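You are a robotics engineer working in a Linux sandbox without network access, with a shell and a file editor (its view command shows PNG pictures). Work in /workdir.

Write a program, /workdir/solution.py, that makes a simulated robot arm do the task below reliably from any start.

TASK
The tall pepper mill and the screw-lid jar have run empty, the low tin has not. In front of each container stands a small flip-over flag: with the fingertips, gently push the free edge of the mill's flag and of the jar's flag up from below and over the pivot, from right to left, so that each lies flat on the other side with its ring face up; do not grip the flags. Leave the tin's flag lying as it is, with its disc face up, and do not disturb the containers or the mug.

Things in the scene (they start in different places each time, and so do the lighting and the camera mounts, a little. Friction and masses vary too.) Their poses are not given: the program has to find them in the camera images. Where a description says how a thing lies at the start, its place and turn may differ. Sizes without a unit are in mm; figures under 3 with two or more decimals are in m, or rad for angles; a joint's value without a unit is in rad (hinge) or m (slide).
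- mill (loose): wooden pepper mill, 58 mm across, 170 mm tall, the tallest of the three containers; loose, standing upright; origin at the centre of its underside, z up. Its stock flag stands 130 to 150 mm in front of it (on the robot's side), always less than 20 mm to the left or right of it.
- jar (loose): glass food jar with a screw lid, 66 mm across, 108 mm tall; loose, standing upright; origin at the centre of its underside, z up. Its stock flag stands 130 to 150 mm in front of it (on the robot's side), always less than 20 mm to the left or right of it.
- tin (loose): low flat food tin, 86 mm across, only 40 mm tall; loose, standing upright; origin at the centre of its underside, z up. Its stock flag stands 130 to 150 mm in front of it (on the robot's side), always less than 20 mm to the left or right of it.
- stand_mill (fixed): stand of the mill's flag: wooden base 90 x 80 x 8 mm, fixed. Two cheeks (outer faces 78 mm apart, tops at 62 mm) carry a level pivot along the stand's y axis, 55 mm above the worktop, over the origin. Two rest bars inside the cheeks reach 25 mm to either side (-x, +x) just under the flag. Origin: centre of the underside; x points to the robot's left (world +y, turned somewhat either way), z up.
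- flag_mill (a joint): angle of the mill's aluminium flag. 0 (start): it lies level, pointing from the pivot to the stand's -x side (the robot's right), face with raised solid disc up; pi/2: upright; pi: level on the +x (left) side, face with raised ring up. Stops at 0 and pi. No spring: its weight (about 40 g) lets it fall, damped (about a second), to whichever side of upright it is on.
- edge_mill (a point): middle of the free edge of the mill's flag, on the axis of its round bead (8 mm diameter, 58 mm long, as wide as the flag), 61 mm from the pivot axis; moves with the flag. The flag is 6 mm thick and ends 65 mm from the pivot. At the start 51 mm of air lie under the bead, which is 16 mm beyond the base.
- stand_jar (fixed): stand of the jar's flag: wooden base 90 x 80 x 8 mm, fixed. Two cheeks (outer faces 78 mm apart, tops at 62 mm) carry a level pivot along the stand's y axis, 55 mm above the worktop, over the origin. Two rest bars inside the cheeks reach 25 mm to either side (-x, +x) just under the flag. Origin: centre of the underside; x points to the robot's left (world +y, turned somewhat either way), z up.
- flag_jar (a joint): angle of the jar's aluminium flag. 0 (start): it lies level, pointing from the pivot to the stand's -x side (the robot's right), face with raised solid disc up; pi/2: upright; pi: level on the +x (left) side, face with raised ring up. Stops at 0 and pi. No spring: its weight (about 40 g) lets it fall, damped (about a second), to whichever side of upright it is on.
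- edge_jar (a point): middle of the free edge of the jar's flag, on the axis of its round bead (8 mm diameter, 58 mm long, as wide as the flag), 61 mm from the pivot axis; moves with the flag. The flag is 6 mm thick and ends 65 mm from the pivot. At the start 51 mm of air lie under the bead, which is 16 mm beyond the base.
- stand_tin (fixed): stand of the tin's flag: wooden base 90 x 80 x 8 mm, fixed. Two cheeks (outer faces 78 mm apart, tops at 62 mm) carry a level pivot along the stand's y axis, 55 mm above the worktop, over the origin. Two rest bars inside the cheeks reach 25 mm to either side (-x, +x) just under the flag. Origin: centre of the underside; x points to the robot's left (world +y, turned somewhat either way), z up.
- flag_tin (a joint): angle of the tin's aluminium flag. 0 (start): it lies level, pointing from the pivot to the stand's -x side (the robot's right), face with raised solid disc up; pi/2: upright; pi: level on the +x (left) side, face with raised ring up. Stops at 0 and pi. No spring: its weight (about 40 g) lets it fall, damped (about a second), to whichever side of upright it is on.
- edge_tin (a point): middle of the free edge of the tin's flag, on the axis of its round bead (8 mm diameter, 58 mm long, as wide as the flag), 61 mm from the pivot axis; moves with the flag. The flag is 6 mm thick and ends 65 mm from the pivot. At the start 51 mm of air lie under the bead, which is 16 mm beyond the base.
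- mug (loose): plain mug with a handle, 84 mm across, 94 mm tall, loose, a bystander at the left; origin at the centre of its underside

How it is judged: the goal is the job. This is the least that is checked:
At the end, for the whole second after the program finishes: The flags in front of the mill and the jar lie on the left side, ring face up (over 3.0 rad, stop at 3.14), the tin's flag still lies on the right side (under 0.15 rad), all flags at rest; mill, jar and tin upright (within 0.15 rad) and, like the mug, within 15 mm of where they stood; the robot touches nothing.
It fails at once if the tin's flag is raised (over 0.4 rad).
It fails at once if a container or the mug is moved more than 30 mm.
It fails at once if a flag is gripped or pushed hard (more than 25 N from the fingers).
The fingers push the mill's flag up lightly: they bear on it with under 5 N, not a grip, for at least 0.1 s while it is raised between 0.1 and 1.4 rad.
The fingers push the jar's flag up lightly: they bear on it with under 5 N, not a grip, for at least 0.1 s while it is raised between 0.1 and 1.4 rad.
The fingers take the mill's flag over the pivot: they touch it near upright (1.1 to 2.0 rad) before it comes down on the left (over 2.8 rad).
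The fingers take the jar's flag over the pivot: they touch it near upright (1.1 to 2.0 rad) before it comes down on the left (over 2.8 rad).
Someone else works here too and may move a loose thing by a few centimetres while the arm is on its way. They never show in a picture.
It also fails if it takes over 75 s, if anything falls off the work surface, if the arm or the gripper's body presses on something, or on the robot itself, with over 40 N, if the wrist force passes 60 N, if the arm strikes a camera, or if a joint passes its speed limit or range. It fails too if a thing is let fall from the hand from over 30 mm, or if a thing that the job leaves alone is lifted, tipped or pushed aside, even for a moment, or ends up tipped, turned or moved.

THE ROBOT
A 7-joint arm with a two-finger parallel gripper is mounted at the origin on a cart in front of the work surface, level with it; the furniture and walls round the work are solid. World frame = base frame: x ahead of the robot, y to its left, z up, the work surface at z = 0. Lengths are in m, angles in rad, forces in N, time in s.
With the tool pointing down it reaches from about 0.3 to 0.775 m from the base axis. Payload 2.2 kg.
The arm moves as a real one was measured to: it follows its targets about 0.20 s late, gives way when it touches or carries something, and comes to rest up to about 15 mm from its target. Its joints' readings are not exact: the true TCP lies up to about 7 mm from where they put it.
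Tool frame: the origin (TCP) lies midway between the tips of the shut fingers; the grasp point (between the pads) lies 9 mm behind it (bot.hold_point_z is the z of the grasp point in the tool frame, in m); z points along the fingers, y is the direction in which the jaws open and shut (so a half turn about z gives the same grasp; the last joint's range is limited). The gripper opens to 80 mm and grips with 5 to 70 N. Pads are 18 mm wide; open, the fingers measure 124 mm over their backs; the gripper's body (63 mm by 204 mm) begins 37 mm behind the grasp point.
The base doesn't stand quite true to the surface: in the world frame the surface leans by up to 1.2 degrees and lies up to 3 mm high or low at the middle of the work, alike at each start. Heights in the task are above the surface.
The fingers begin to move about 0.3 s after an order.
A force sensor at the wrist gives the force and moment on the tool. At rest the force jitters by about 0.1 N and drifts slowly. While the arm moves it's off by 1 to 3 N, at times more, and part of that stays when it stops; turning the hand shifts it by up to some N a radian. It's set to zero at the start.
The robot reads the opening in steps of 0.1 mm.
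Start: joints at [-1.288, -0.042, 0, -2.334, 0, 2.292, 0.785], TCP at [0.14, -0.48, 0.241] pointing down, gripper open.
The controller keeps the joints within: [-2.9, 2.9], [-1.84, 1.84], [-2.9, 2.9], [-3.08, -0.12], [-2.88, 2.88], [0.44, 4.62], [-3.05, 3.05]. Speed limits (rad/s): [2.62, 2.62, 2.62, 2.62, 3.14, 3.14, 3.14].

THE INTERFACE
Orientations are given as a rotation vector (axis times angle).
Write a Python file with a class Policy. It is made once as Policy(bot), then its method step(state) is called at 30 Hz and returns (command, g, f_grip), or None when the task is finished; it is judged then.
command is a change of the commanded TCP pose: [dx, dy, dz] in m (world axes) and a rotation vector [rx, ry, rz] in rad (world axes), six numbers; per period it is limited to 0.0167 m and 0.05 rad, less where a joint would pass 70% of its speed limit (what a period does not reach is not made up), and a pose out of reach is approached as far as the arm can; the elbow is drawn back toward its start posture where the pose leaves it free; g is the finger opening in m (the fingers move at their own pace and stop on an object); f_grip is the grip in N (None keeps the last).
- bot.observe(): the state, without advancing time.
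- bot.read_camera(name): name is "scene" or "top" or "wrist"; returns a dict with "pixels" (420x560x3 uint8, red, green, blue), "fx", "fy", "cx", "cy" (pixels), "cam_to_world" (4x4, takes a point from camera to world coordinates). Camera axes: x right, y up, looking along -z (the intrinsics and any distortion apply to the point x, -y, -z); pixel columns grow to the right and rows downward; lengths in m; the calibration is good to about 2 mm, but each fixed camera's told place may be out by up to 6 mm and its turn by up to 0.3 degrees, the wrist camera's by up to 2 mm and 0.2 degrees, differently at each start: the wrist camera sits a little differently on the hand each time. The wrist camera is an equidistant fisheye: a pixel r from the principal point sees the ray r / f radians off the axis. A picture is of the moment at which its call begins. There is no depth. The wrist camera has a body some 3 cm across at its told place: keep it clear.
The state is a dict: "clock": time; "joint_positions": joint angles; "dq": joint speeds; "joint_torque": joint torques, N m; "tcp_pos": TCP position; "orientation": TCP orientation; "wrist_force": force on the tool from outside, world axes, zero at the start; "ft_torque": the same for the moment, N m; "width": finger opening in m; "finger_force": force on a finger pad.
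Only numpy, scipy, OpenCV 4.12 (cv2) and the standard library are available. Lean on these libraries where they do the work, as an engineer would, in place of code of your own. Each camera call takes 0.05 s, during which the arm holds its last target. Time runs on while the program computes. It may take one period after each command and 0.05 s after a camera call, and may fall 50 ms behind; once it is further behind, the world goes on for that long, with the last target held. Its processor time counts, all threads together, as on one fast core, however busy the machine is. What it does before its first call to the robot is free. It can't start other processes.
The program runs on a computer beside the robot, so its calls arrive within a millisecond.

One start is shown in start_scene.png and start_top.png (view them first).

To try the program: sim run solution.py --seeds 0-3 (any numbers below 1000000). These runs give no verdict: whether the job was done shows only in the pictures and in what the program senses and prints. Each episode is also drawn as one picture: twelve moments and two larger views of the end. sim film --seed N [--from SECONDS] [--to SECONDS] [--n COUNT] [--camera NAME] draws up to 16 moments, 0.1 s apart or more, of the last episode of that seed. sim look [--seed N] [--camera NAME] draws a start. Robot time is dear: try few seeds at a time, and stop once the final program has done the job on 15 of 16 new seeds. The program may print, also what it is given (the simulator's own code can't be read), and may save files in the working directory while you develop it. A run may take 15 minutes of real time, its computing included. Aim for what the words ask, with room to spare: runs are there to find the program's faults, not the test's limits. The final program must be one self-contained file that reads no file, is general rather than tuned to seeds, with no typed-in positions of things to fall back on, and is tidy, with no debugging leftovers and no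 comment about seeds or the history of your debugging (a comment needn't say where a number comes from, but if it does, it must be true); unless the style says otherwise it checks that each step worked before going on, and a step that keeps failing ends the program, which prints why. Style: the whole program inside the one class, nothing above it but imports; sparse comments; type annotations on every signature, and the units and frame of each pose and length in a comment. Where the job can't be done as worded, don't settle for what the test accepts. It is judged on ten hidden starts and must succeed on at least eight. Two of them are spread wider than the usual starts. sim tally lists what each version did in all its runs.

View /workdir/start_scene.png

View /workdir/start_top.png

```bash
cd /workdir; ls -la; sim --help; sim run --help; sim look --help; sim film --help; python3 -c "import cv2,scipy,numpy;print(cv2.__version__,scipy.__version__,numpy.__version__)"; nproc
```

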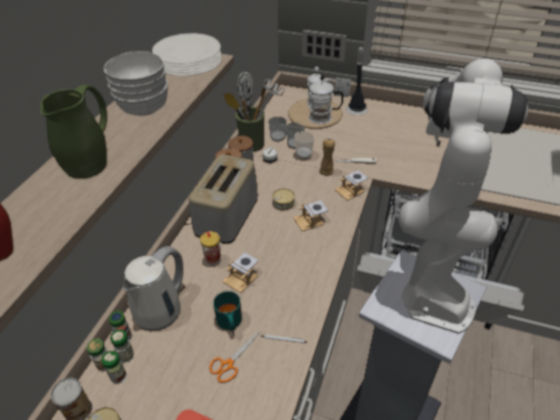

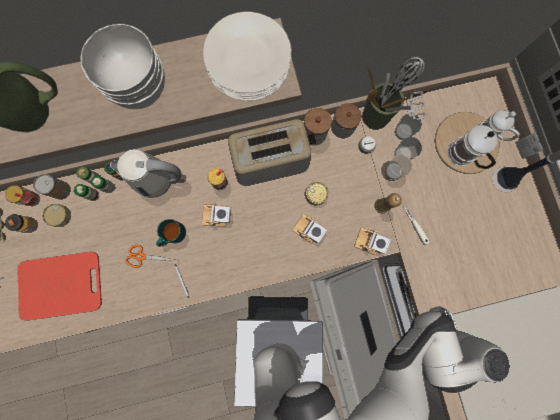

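```text
total 632
drwxr-xr-x  3 agent agent   4096 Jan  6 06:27 .
drwxr-xr-x 23 root  root    4096 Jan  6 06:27 ..
drwxr-xr-x  2 agent agent   4096 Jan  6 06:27 pics
-rw-r--r--  1 agent agent 256890 Jan  1  1970 start_scene.png
-rw-r--r--  1 agent agent 374378 Jan  1  1970 start_top.png
usage: sim [-h] {run,look,film,tally} ...

positional arguments:
  {run,look,film,tally}

options:
  -h, --help            show this help message and exit
usage: sim run [-h] [--seeds SEEDS] [--film] program

positional arguments:
  program

options:
  -h, --help     show this help message and exit
  --seeds SEEDS
  --film
usage: sim look [-h] [--seed SEED] [--camera CAMERA]

options:
  -h, --help       show this help message and exit
  --seed SEED
  --camera CAMERA
usage: sim film [-h] [--seed SEED] [--from START] [--to STOP] [--n N]
                [--camera CAMERA]

options:
  -h, --help       show this help message and exit
  --seed SEED
  --from START
  --to STOP
  --n N
  --camera CAMERA
4.12.0 1.16.1 2.3.5
4
```

```bash
cd /workdir; mkdir -p d; cat > cap.py <<'E'
import numpy as np, pickle, time, os
class Policy:
    def __init__(s,bot):
        s.bot=bot
    def step(s,st):
        d={n:s.bot.read_camera(n) for n in ("scene","top","wrist")}
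        d['st']=st
        k=len([f for f in os.listdir('d') if f.startswith('cap')])
        pickle.dump(d,open(f'd/cap{k}.pkl','wb'))
        if k==0:
            print(st, s.bot.hold_point_z, [a for a in dir(s.bot) if a[0]!='_'])
            for n in ("scene","top","wrist"): print(n,{a:b for a,b in d[n].items() if a!='pixels'})
        return None
E
sim run cap.py --seeds 0-7; ls d pics
```

```text
seed 0: ran (1.45 s)
  peaks (forces smoothed over 0.04 s; joint_speed as a share of its limit): {'wrist_N': 0.07, 'joint_speed': 0.0}
seed 1: ran (1.45 s)
  peaks (forces smoothed over 0.04 s; joint_speed as a share of its limit): {'wrist_N': 0.07, 'joint_speed': 0.0}
seed 2: ran (1.45 s)
  peaks (forces smoothed over 0.04 s; joint_speed as a share of its limit): {'wrist_N': 0.07, 'joint_speed': 0.0}
seed 3: ran (1.45 s)
  peaks (forces smoothed over 0.04 s; joint_speed as a share of its limit): {'wrist_N': 0.07, 'joint_speed': 0.0}
  printed:
    {'clock': 0.0, 'joint_positions': array([-1.28809924e+00, -4.04289696e-02,  9.98085707e-05, -2.33398435e+00,
            2.18062017e-06,  2.29223899e+00,  7.85400796e-01]), 'dq': array([ 2.96481480e-04,  1.63102730e-03, -8.79740264e-05, -1.51926194e-03,
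           -6.11918572e-05, -1.80511006e-03,  9.99126170e-05]), 'joint_torque': array([  0.25989812, -26.87304861,   0.22924261,  20.81517536,
             0.46543191,   2.3114948 ,   0.0845456 ]), 'tcp_pos': array([ 0.13950316, -0.48007771,  0.24063499]), 'orientation': array([-2.51169808e+00,  1.88574152e+00,  1.65546492e-03]), 'wrist_force': array([0., 0., 0.]), 'ft_torque': array([-0.00178899, -0.00248702, -0.00380308]), 'finger_force': 0.0, 'width': 0.080481} -0.0088 ['PlanningError', 'hold_point_z', 'observe', 'read_camera']
    scene {'fx': 501.06515795111574, 'fy': 501.06515795111574, 'cx': 280.3025352458803, 'cy': 221.00723240035185, 'cam_to_world': array([[-0.80496343,  0.43350193, -0.40510486, -0.15388762],
           [-0.5927808 , -0.55837229,  0.5803717 ,  1.04141259],
           [ 0.02539293,  0.70731638,  0.7064409 ,  1.29574856],
           [ 0.        ,  0.        ,  0.        ,  1.        ]])}
    top {'fx': 356.64073092105554, 'fy': 356.64073092105554, 'cx': 278.6698218625801, 'cy': 211.4552114903864, 'cam_to_world': array([[-1.24183361e-02,  9.90962755e-01, -1.33561237e-01,
             3.61363030e-01],
           [-9.99921633e-01, -1.25187768e-02,  8.77601906e-05,
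             3.15831979e-02],
           [-1.58505623e-03,  1.33551860e-01,  9.91040558e-01,
             1.38469097e+00],
           [ 0.00000000e+00,  0.00000000e+00,  0.00000000e+00,
             1.00000000e+00]])}
    wrist {'fx': 325.19226210127806, 'fy': 325.19226210127806, 'cx': 274.70090008088704, 'cy': 211.6164544596461, 'cam_to_world': array([[-9.60391627e-01,  2.58714225e-01,  1.03512672e-01,
             1.59948151e-01],
           [-2.78653669e-01, -8.91352746e-01, -3.57550576e-01,
            -5.60320746e-01],
           [-2.37115388e-04, -3.72232765e-01,  9.28139382e-01,
             3.33511957e-01],
           [ 0.00000000e+00,  0.00000000e+00,  0.00000000e+00,
             1.00000000e+00]])}
seed 4: ran (1.45 s)
  peaks (forces smoothed over 0.04 s; joint_speed as a share of its limit): {'wrist_N': 0.07, 'joint_speed': 0.0}
seed 5: ran (1.45 s)
  peaks (forces smoothed over 0.04 s; joint_speed as a share of its limit): {'wrist_N': 0.07, 'joint_speed': 0.0}
seed 6: ran (1.45 s)
  peaks (forces smoothed over 0.04 s; joint_speed as a share of its limit): {'wrist_N': 0.07, 'joint_speed': 0.0}
seed 7: ran (1.45 s)
  peaks (forces smoothed over 0.04 s; joint_speed as a share of its limit): {'wrist_N': 0.07, 'joint_speed': 0.0}
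8 run
d:
cap0.pkl
cap1.pkl
cap2.pkl
cap3.pkl
cap4.pkl
cap5.pkl
cap6.pkl
cap7.pkl

pics:
```

```bash
cd /workdir; cat > v.py <<'E'
import numpy as np,pickle,cv2
def proj(c,P):
    T=c['cam_to_world'];q=(P-T[:3,3])@T[:3,:3]
    return np.stack([c['cx']+c['fx']*q[...,0]/-q[...,2],c['cy']-c['fy']*q[...,1]/-q[...,2]],-1)
rows=[];rows2=[]
for k in range(8):
    d=pickle.load(open(f'd/cap{k}.pkl','rb'))
    print(k,d['top']['cam_to_world'][:3,3],d['scene']['cam_to_world'][:3,3],d['top']['fx'],d['top'].keys())
    X,Y=np.meshgrid(np.arange(.85,.25,-.0015),np.arange(.6,-.55,-.0015),indexing='ij')
    for n,r in(('top',rows),('scene',rows2)):
        uv=proj(d[n],np.stack([X,Y,X*0+.058],-1)).astype('f4')
        r.append(cv2.remap(d[n]['pixels'][...,::-1],uv[...,0],uv[...,1],cv2.INTER_CUBIC))
for n,r in(('top',rows),('scene',rows2)):
    cv2.imwrite(f'd/{n}.png',np.vstack([np.hstack(r[i:i+2]) for i in range(0,8,2)]))
cv2.imwrite('d/w.png',d['wrist']['pixels'][...,::-1])
E
python3 v.py
```

View /workdir/d/top.png

View /workdir/d/scene.png

View /workdir/d/w.png

```text
0 [0.36136303 0.0315832  1.38469097] [-0.15388762  1.04141259  1.29574856] 356.64073092105554 dict_keys(['pixels', 'fx', 'fy', 'cx', 'cy', 'cam_to_world'])
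1 [0.34616024 0.03202375 1.38991328] [-0.16347937  1.02972468  1.29160554] 356.64073092105554 dict_keys(['pixels', 'fx', 'fy', 'cx', 'cy', 'cam_to_world'])
2 [0.35988637 0.05017038 1.36534952] [-0.15889386  1.03000053  1.28296992] 356.64073092105554 dict_keys(['pixels', 'fx', 'fy', 'cx', 'cy', 'cam_to_world'])
3 [0.3596214  0.03946727 1.36089798] [-0.14269907  1.04839256  1.28543832] 356.64073092105554 dict_keys(['pixels', 'fx', 'fy', 'cx', 'cy', 'cam_to_world'])
4 [0.33647698 0.03793333 1.3877229 ] [-0.15198007  1.05766366  1.28409573] 356.64073092105554 dict_keys(['pixels', 'fx', 'fy', 'cx', 'cy', 'cam_to_world'])
5 [0.34426523 0.01921217 1.38860168] [-0.14093492  1.05794384  1.30807649] 356.64073092105554 dict_keys(['pixels', 'fx', 'fy', 'cx', 'cy', 'cam_to_world'])
6 [0.36178002 0.03766445 1.3574807 ] [-0.14729412  1.05225422  1.30712583] 356.64073092105554 dict_keys(['pixels', 'fx', 'fy', 'cx', 'cy', 'cam_to_world'])
7 [0.36091096 0.04838366 1.35758214] [-0.17285183  1.03666055  1.28003356] 356.64073092105554 dict_keys(['pixels', 'fx', 'fy', 'cx', 'cy', 'cam_to_world'])
```

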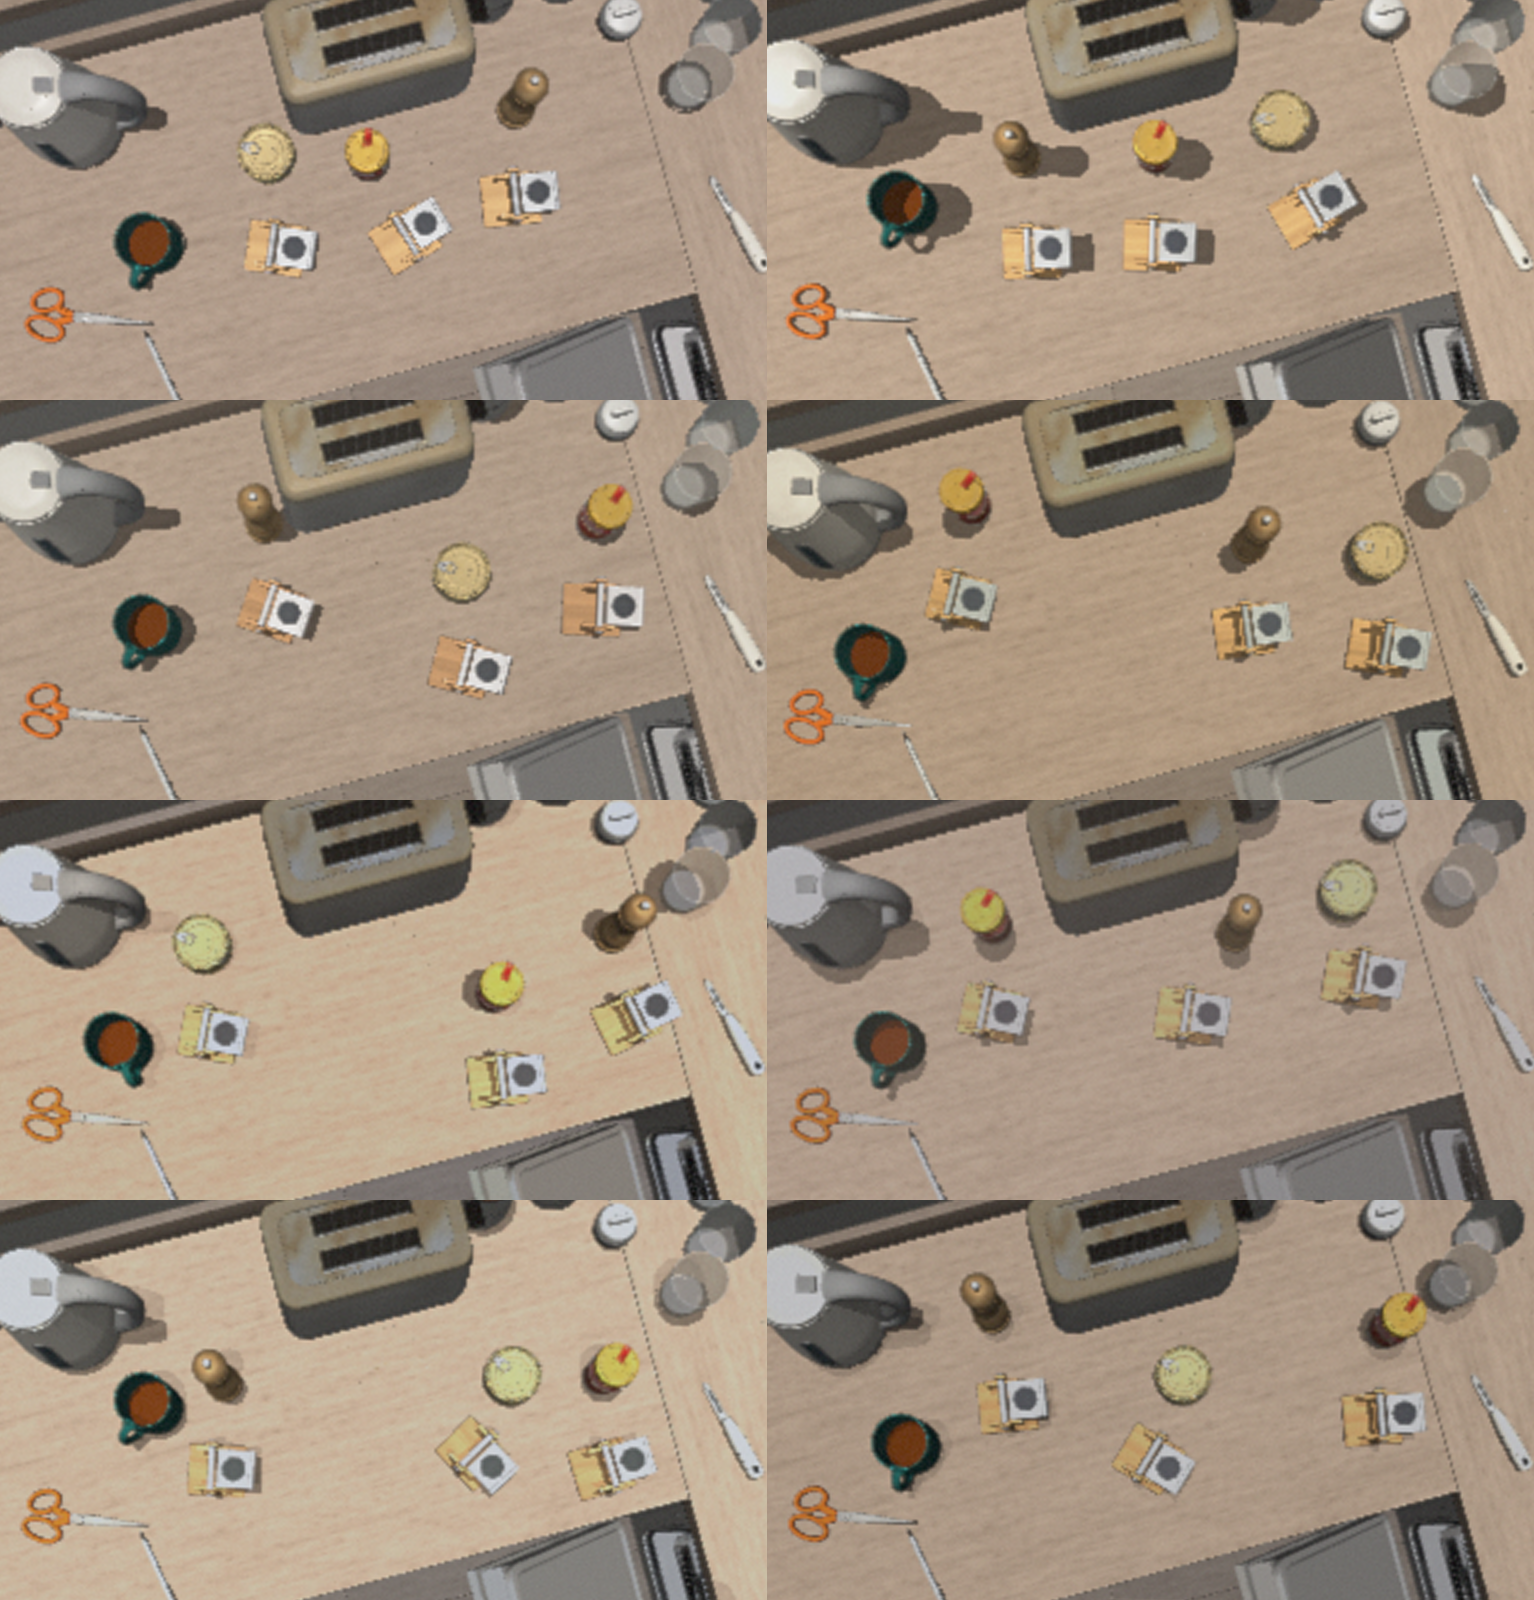

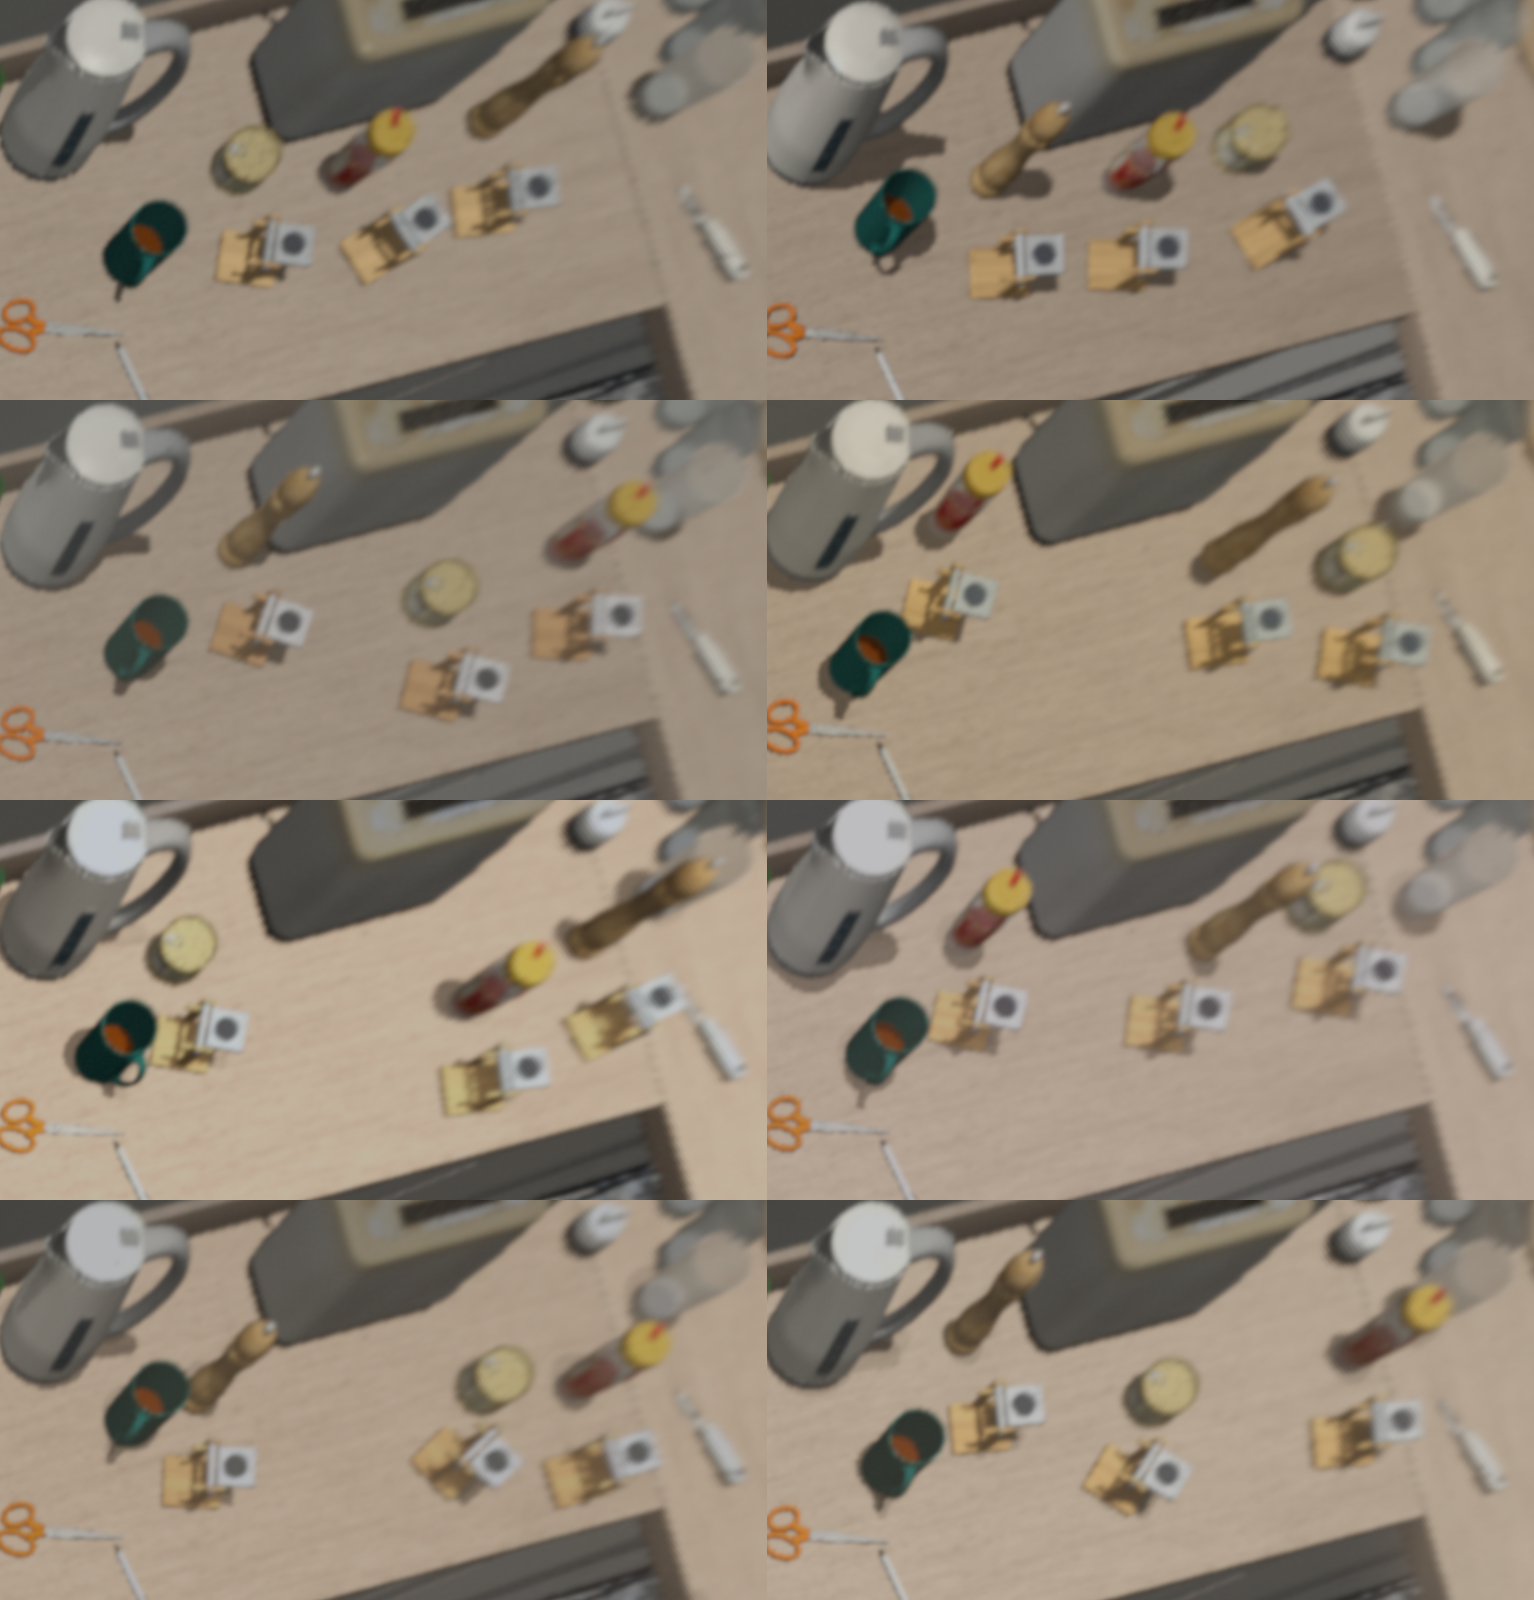

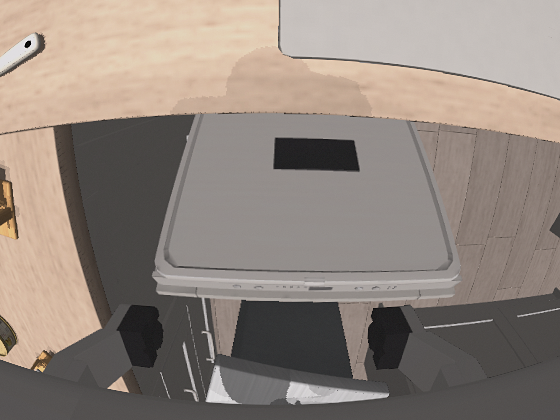

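```bash
cd /workdir; sim run cap.py --seeds 8-27 | tail -1; cat > c.py <<'E'
import numpy as np,pickle,cv2,glob,time
def proj(c,P):
    T=c['cam_to_world'];q=(P-T[:3,3])@T[:3,:3]
    return np.stack([c['cx']+c['fx']*q[...,0]/-q[...,2],c['cy']-c['fy']*q[...,1]/-q[...,2]],-1)
res=.002
def rect(c,xs,ys,z):
    X,Y=np.meshgrid(xs,ys,indexing='ij')
    uv=proj(c,np.stack([X,Y,X*0+z],-1)).astype('f4')
    return cv2.remap(c['pixels'],uv[...,0],uv[...,1],cv2.INTER_LINEAR).astype('f4')
def feats(im):
    l=np.log(im+8)
    return l[...,2],l[...,:2].mean(-1)-l[...,2]
def flags(c):
    xs=np.arange(.25,.8,res);ys=np.arange(-.6,.55,res)
    b,w=feats(rect(c,xs,ys,.059))
    g=np.arange(-22,23)*res;X,Y=np.meshgrid(g,g,indexing='ij');r=np.hypot(X,Y)
    t=cv2.GaussianBlur((r>.017).astype('f4'),(0,0),1)[9:-9,9:-9]
    s=cv2.matchTemplate(b,t,cv2.TM_CCOEFF_NORMED);s=np.pad(s,13)
    g=np.arange(-45,46)*res;X,Y=np.meshgrid(g,g,indexing='ij')
    yaws=np.radians(np.arange(30,151,3));T=[]
    for a in yaws:
        u=X*np.cos(a)+Y*np.sin(a)-.035;v=-X*np.sin(a)+Y*np.cos(a)
        t=((abs(u)<.045)&(abs(v)<.04))*1.;t[(u>-.065)&(u<.005)&(abs(v)<.029)]=-1
        T.append(cv2.GaussianBlur(t.astype('f4'),(0,0),1))
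    out=[];wp=np.pad(w,48,mode='edge')
    for k in range(8):
        i,j=np.unravel_index(s.argmax(),s.shape);sc=s[i,j];cv2.circle(s,(int(j),int(i)),25,0,-1)
        m=[cv2.matchTemplate(wp[i:i+97,j:j+97],t,cv2.TM_CCOEFF_NORMED).max() for t in T]
        out.append((sc+max(m),sc,max(m),xs[i],ys[j],np.degrees(yaws[np.argmax(m)])-90))
    return sorted(out)[::-1]
if __name__=='__main__':
  for k in range(28):
    d=pickle.load(open(f'd/cap{k}.pkl','rb'));t=time.time()
    o=flags(d['top'])
    print(k,' | '.join('%.2f %.2f (%.3f %.3f %3.0f)'%f[1:] for f in sorted(o[:3],key=lambda f:-f[4])),'next %.2f %.2f'%o[3][1:3],round(time.time()-t,2))
E
python3 c.py
```

```text
20 run
0 0.92 0.92 (0.478 0.158  -6) | 0.90 0.81 (0.516 -0.038  33) | 0.95 0.91 (0.564 -0.208   9) next 0.70 0.23 1.39
1 0.97 0.89 (0.478 0.174   6) | 0.96 0.91 (0.488 -0.012   0) | 0.85 0.88 (0.556 -0.244  30) next 0.68 0.27 1.44
2 0.90 0.89 (0.532 0.168 -15) | 0.93 0.94 (0.446 -0.130 -12) | 0.97 0.87 (0.542 -0.336   3) next 0.64 0.22 1.39
3 0.90 0.87 (0.552 0.290 -12) | 0.91 0.91 (0.516 -0.154   9) | 0.92 0.86 (0.480 -0.362  -6) next 0.69 0.25 1.38
4 0.95 0.88 (0.500 0.262  -6) | 0.94 0.92 (0.438 -0.188   6) | 0.89 0.88 (0.542 -0.384  27) next 0.70 0.16 1.37
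5 0.92 0.88 (0.532 0.242  -9) | 0.93 0.92 (0.530 -0.064  -6) | 0.94 0.88 (0.586 -0.324  -3) next 0.69 0.21 1.37
6 0.93 0.87 (0.448 0.250   0) | 0.86 0.92 (0.452 -0.138 -42) | 0.92 0.86 (0.462 -0.350  18) next 0.67 0.26 1.38
7 0.93 0.89 (0.552 0.212   9) | 0.83 0.94 (0.448 -0.002 -30) | 0.95 0.89 (0.530 -0.356   6) next 0.69 0.23 1.39
8 0.89 0.89 (0.406 0.224  27) | 0.94 0.94 (0.470 -0.116   6) | 0.94 0.83 (0.460 -0.364  -3) next 0.62 0.33 1.38
9 0.95 0.89 (0.540 0.196   0) | 0.83 0.93 (0.474 0.016 -27) | 0.85 0.81 (0.460 -0.342 -36) next 0.68 0.24 1.36
10 0.86 0.89 (0.408 0.194 -33) | 0.95 0.91 (0.492 -0.062  15) | 0.97 0.88 (0.478 -0.320   3) next 0.66 0.24 1.38
11 0.94 0.85 (0.538 0.194  12) | 0.87 0.89 (0.460 0.000 -24) | 0.95 0.85 (0.568 -0.262  -3) next 0.70 0.23 1.36
12 0.87 0.83 (0.586 0.226  39) | 0.93 0.86 (0.498 -0.132   3) | 0.94 0.89 (0.602 -0.284  15) next 0.70 0.21 1.37
13 0.90 0.88 (0.550 0.232  21) | 0.92 0.93 (0.484 -0.020  -9) | 0.92 0.86 (0.602 -0.304  18) next 0.60 0.33 1.37
14 0.95 0.81 (0.556 0.178  15) | 0.95 0.93 (0.474 0.028   0) | 0.91 0.86 (0.486 -0.368  21) next 0.70 0.23 1.36
15 0.94 0.90 (0.504 0.194   0) | 0.86 0.94 (0.426 -0.062 -18) | 0.89 0.83 (0.500 -0.412 -12) next 0.71 0.19 1.36
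16 0.89 0.91 (0.508 0.150  24) | 0.91 0.83 (0.430 -0.120 -18) | 0.93 0.81 (0.422 -0.278 -12) next 0.65 0.24 1.37
17 0.92 0.86 (0.576 0.208  18) | 0.96 0.80 (0.526 -0.190   3) | 0.94 0.87 (0.614 -0.316  -3) next 0.65 0.25 1.4
18 0.93 0.85 (0.564 0.266   9) | 0.92 0.93 (0.474 0.046  12) | 0.94 0.90 (0.566 -0.188  -3) next 0.70 0.23 1.41
19 0.90 0.86 (0.412 0.276 -30) | 0.94 0.88 (0.442 -0.054  -3) | 0.92 0.89 (0.534 -0.218   3) next 0.73 0.24 1.42
20 0.94 0.90 (0.418 0.274  -3) | 0.88 0.94 (0.420 -0.108 -24) | 0.95 0.89 (0.494 -0.340   3) next 0.68 0.22 1.39
21 0.84 0.89 (0.488 0.256 -30) | 0.80 0.94 (0.446 -0.080 -33) | 0.89 0.86 (0.558 -0.348  21) next 0.61 0.16 1.43
22 0.92 0.90 (0.510 0.180  12) | 0.94 0.85 (0.436 -0.096  -3) | 0.92 0.91 (0.536 -0.224  15) next 0.67 0.24 1.39
23 0.95 0.84 (0.570 0.262   9) | 0.97 0.91 (0.454 -0.134  -3) | 0.96 0.87 (0.520 -0.324  -3) next 0.69 0.23 1.43
24 0.87 0.88 (0.408 0.272 -24) | 0.94 0.92 (0.452 0.048  -3) | 0.96 0.87 (0.490 -0.390   6) next 0.68 0.23 1.49
25 0.85 0.92 (0.420 0.200   0) | 0.92 0.93 (0.450 0.010 -15) | 0.96 0.86 (0.490 -0.370   3) next 0.69 0.24 1.41
26 0.93 0.89 (0.518 0.204  12) | 0.88 0.92 (0.508 -0.146 -24) | 0.93 0.89 (0.542 -0.336  15) next 0.68 0.20 1.41
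27 0.94 0.87 (0.506 0.190   0) | 0.89 0.92 (0.464 0.012  15) | 0.93 0.90 (0.518 -0.222  12) next 0.71 0.22 1.48
```

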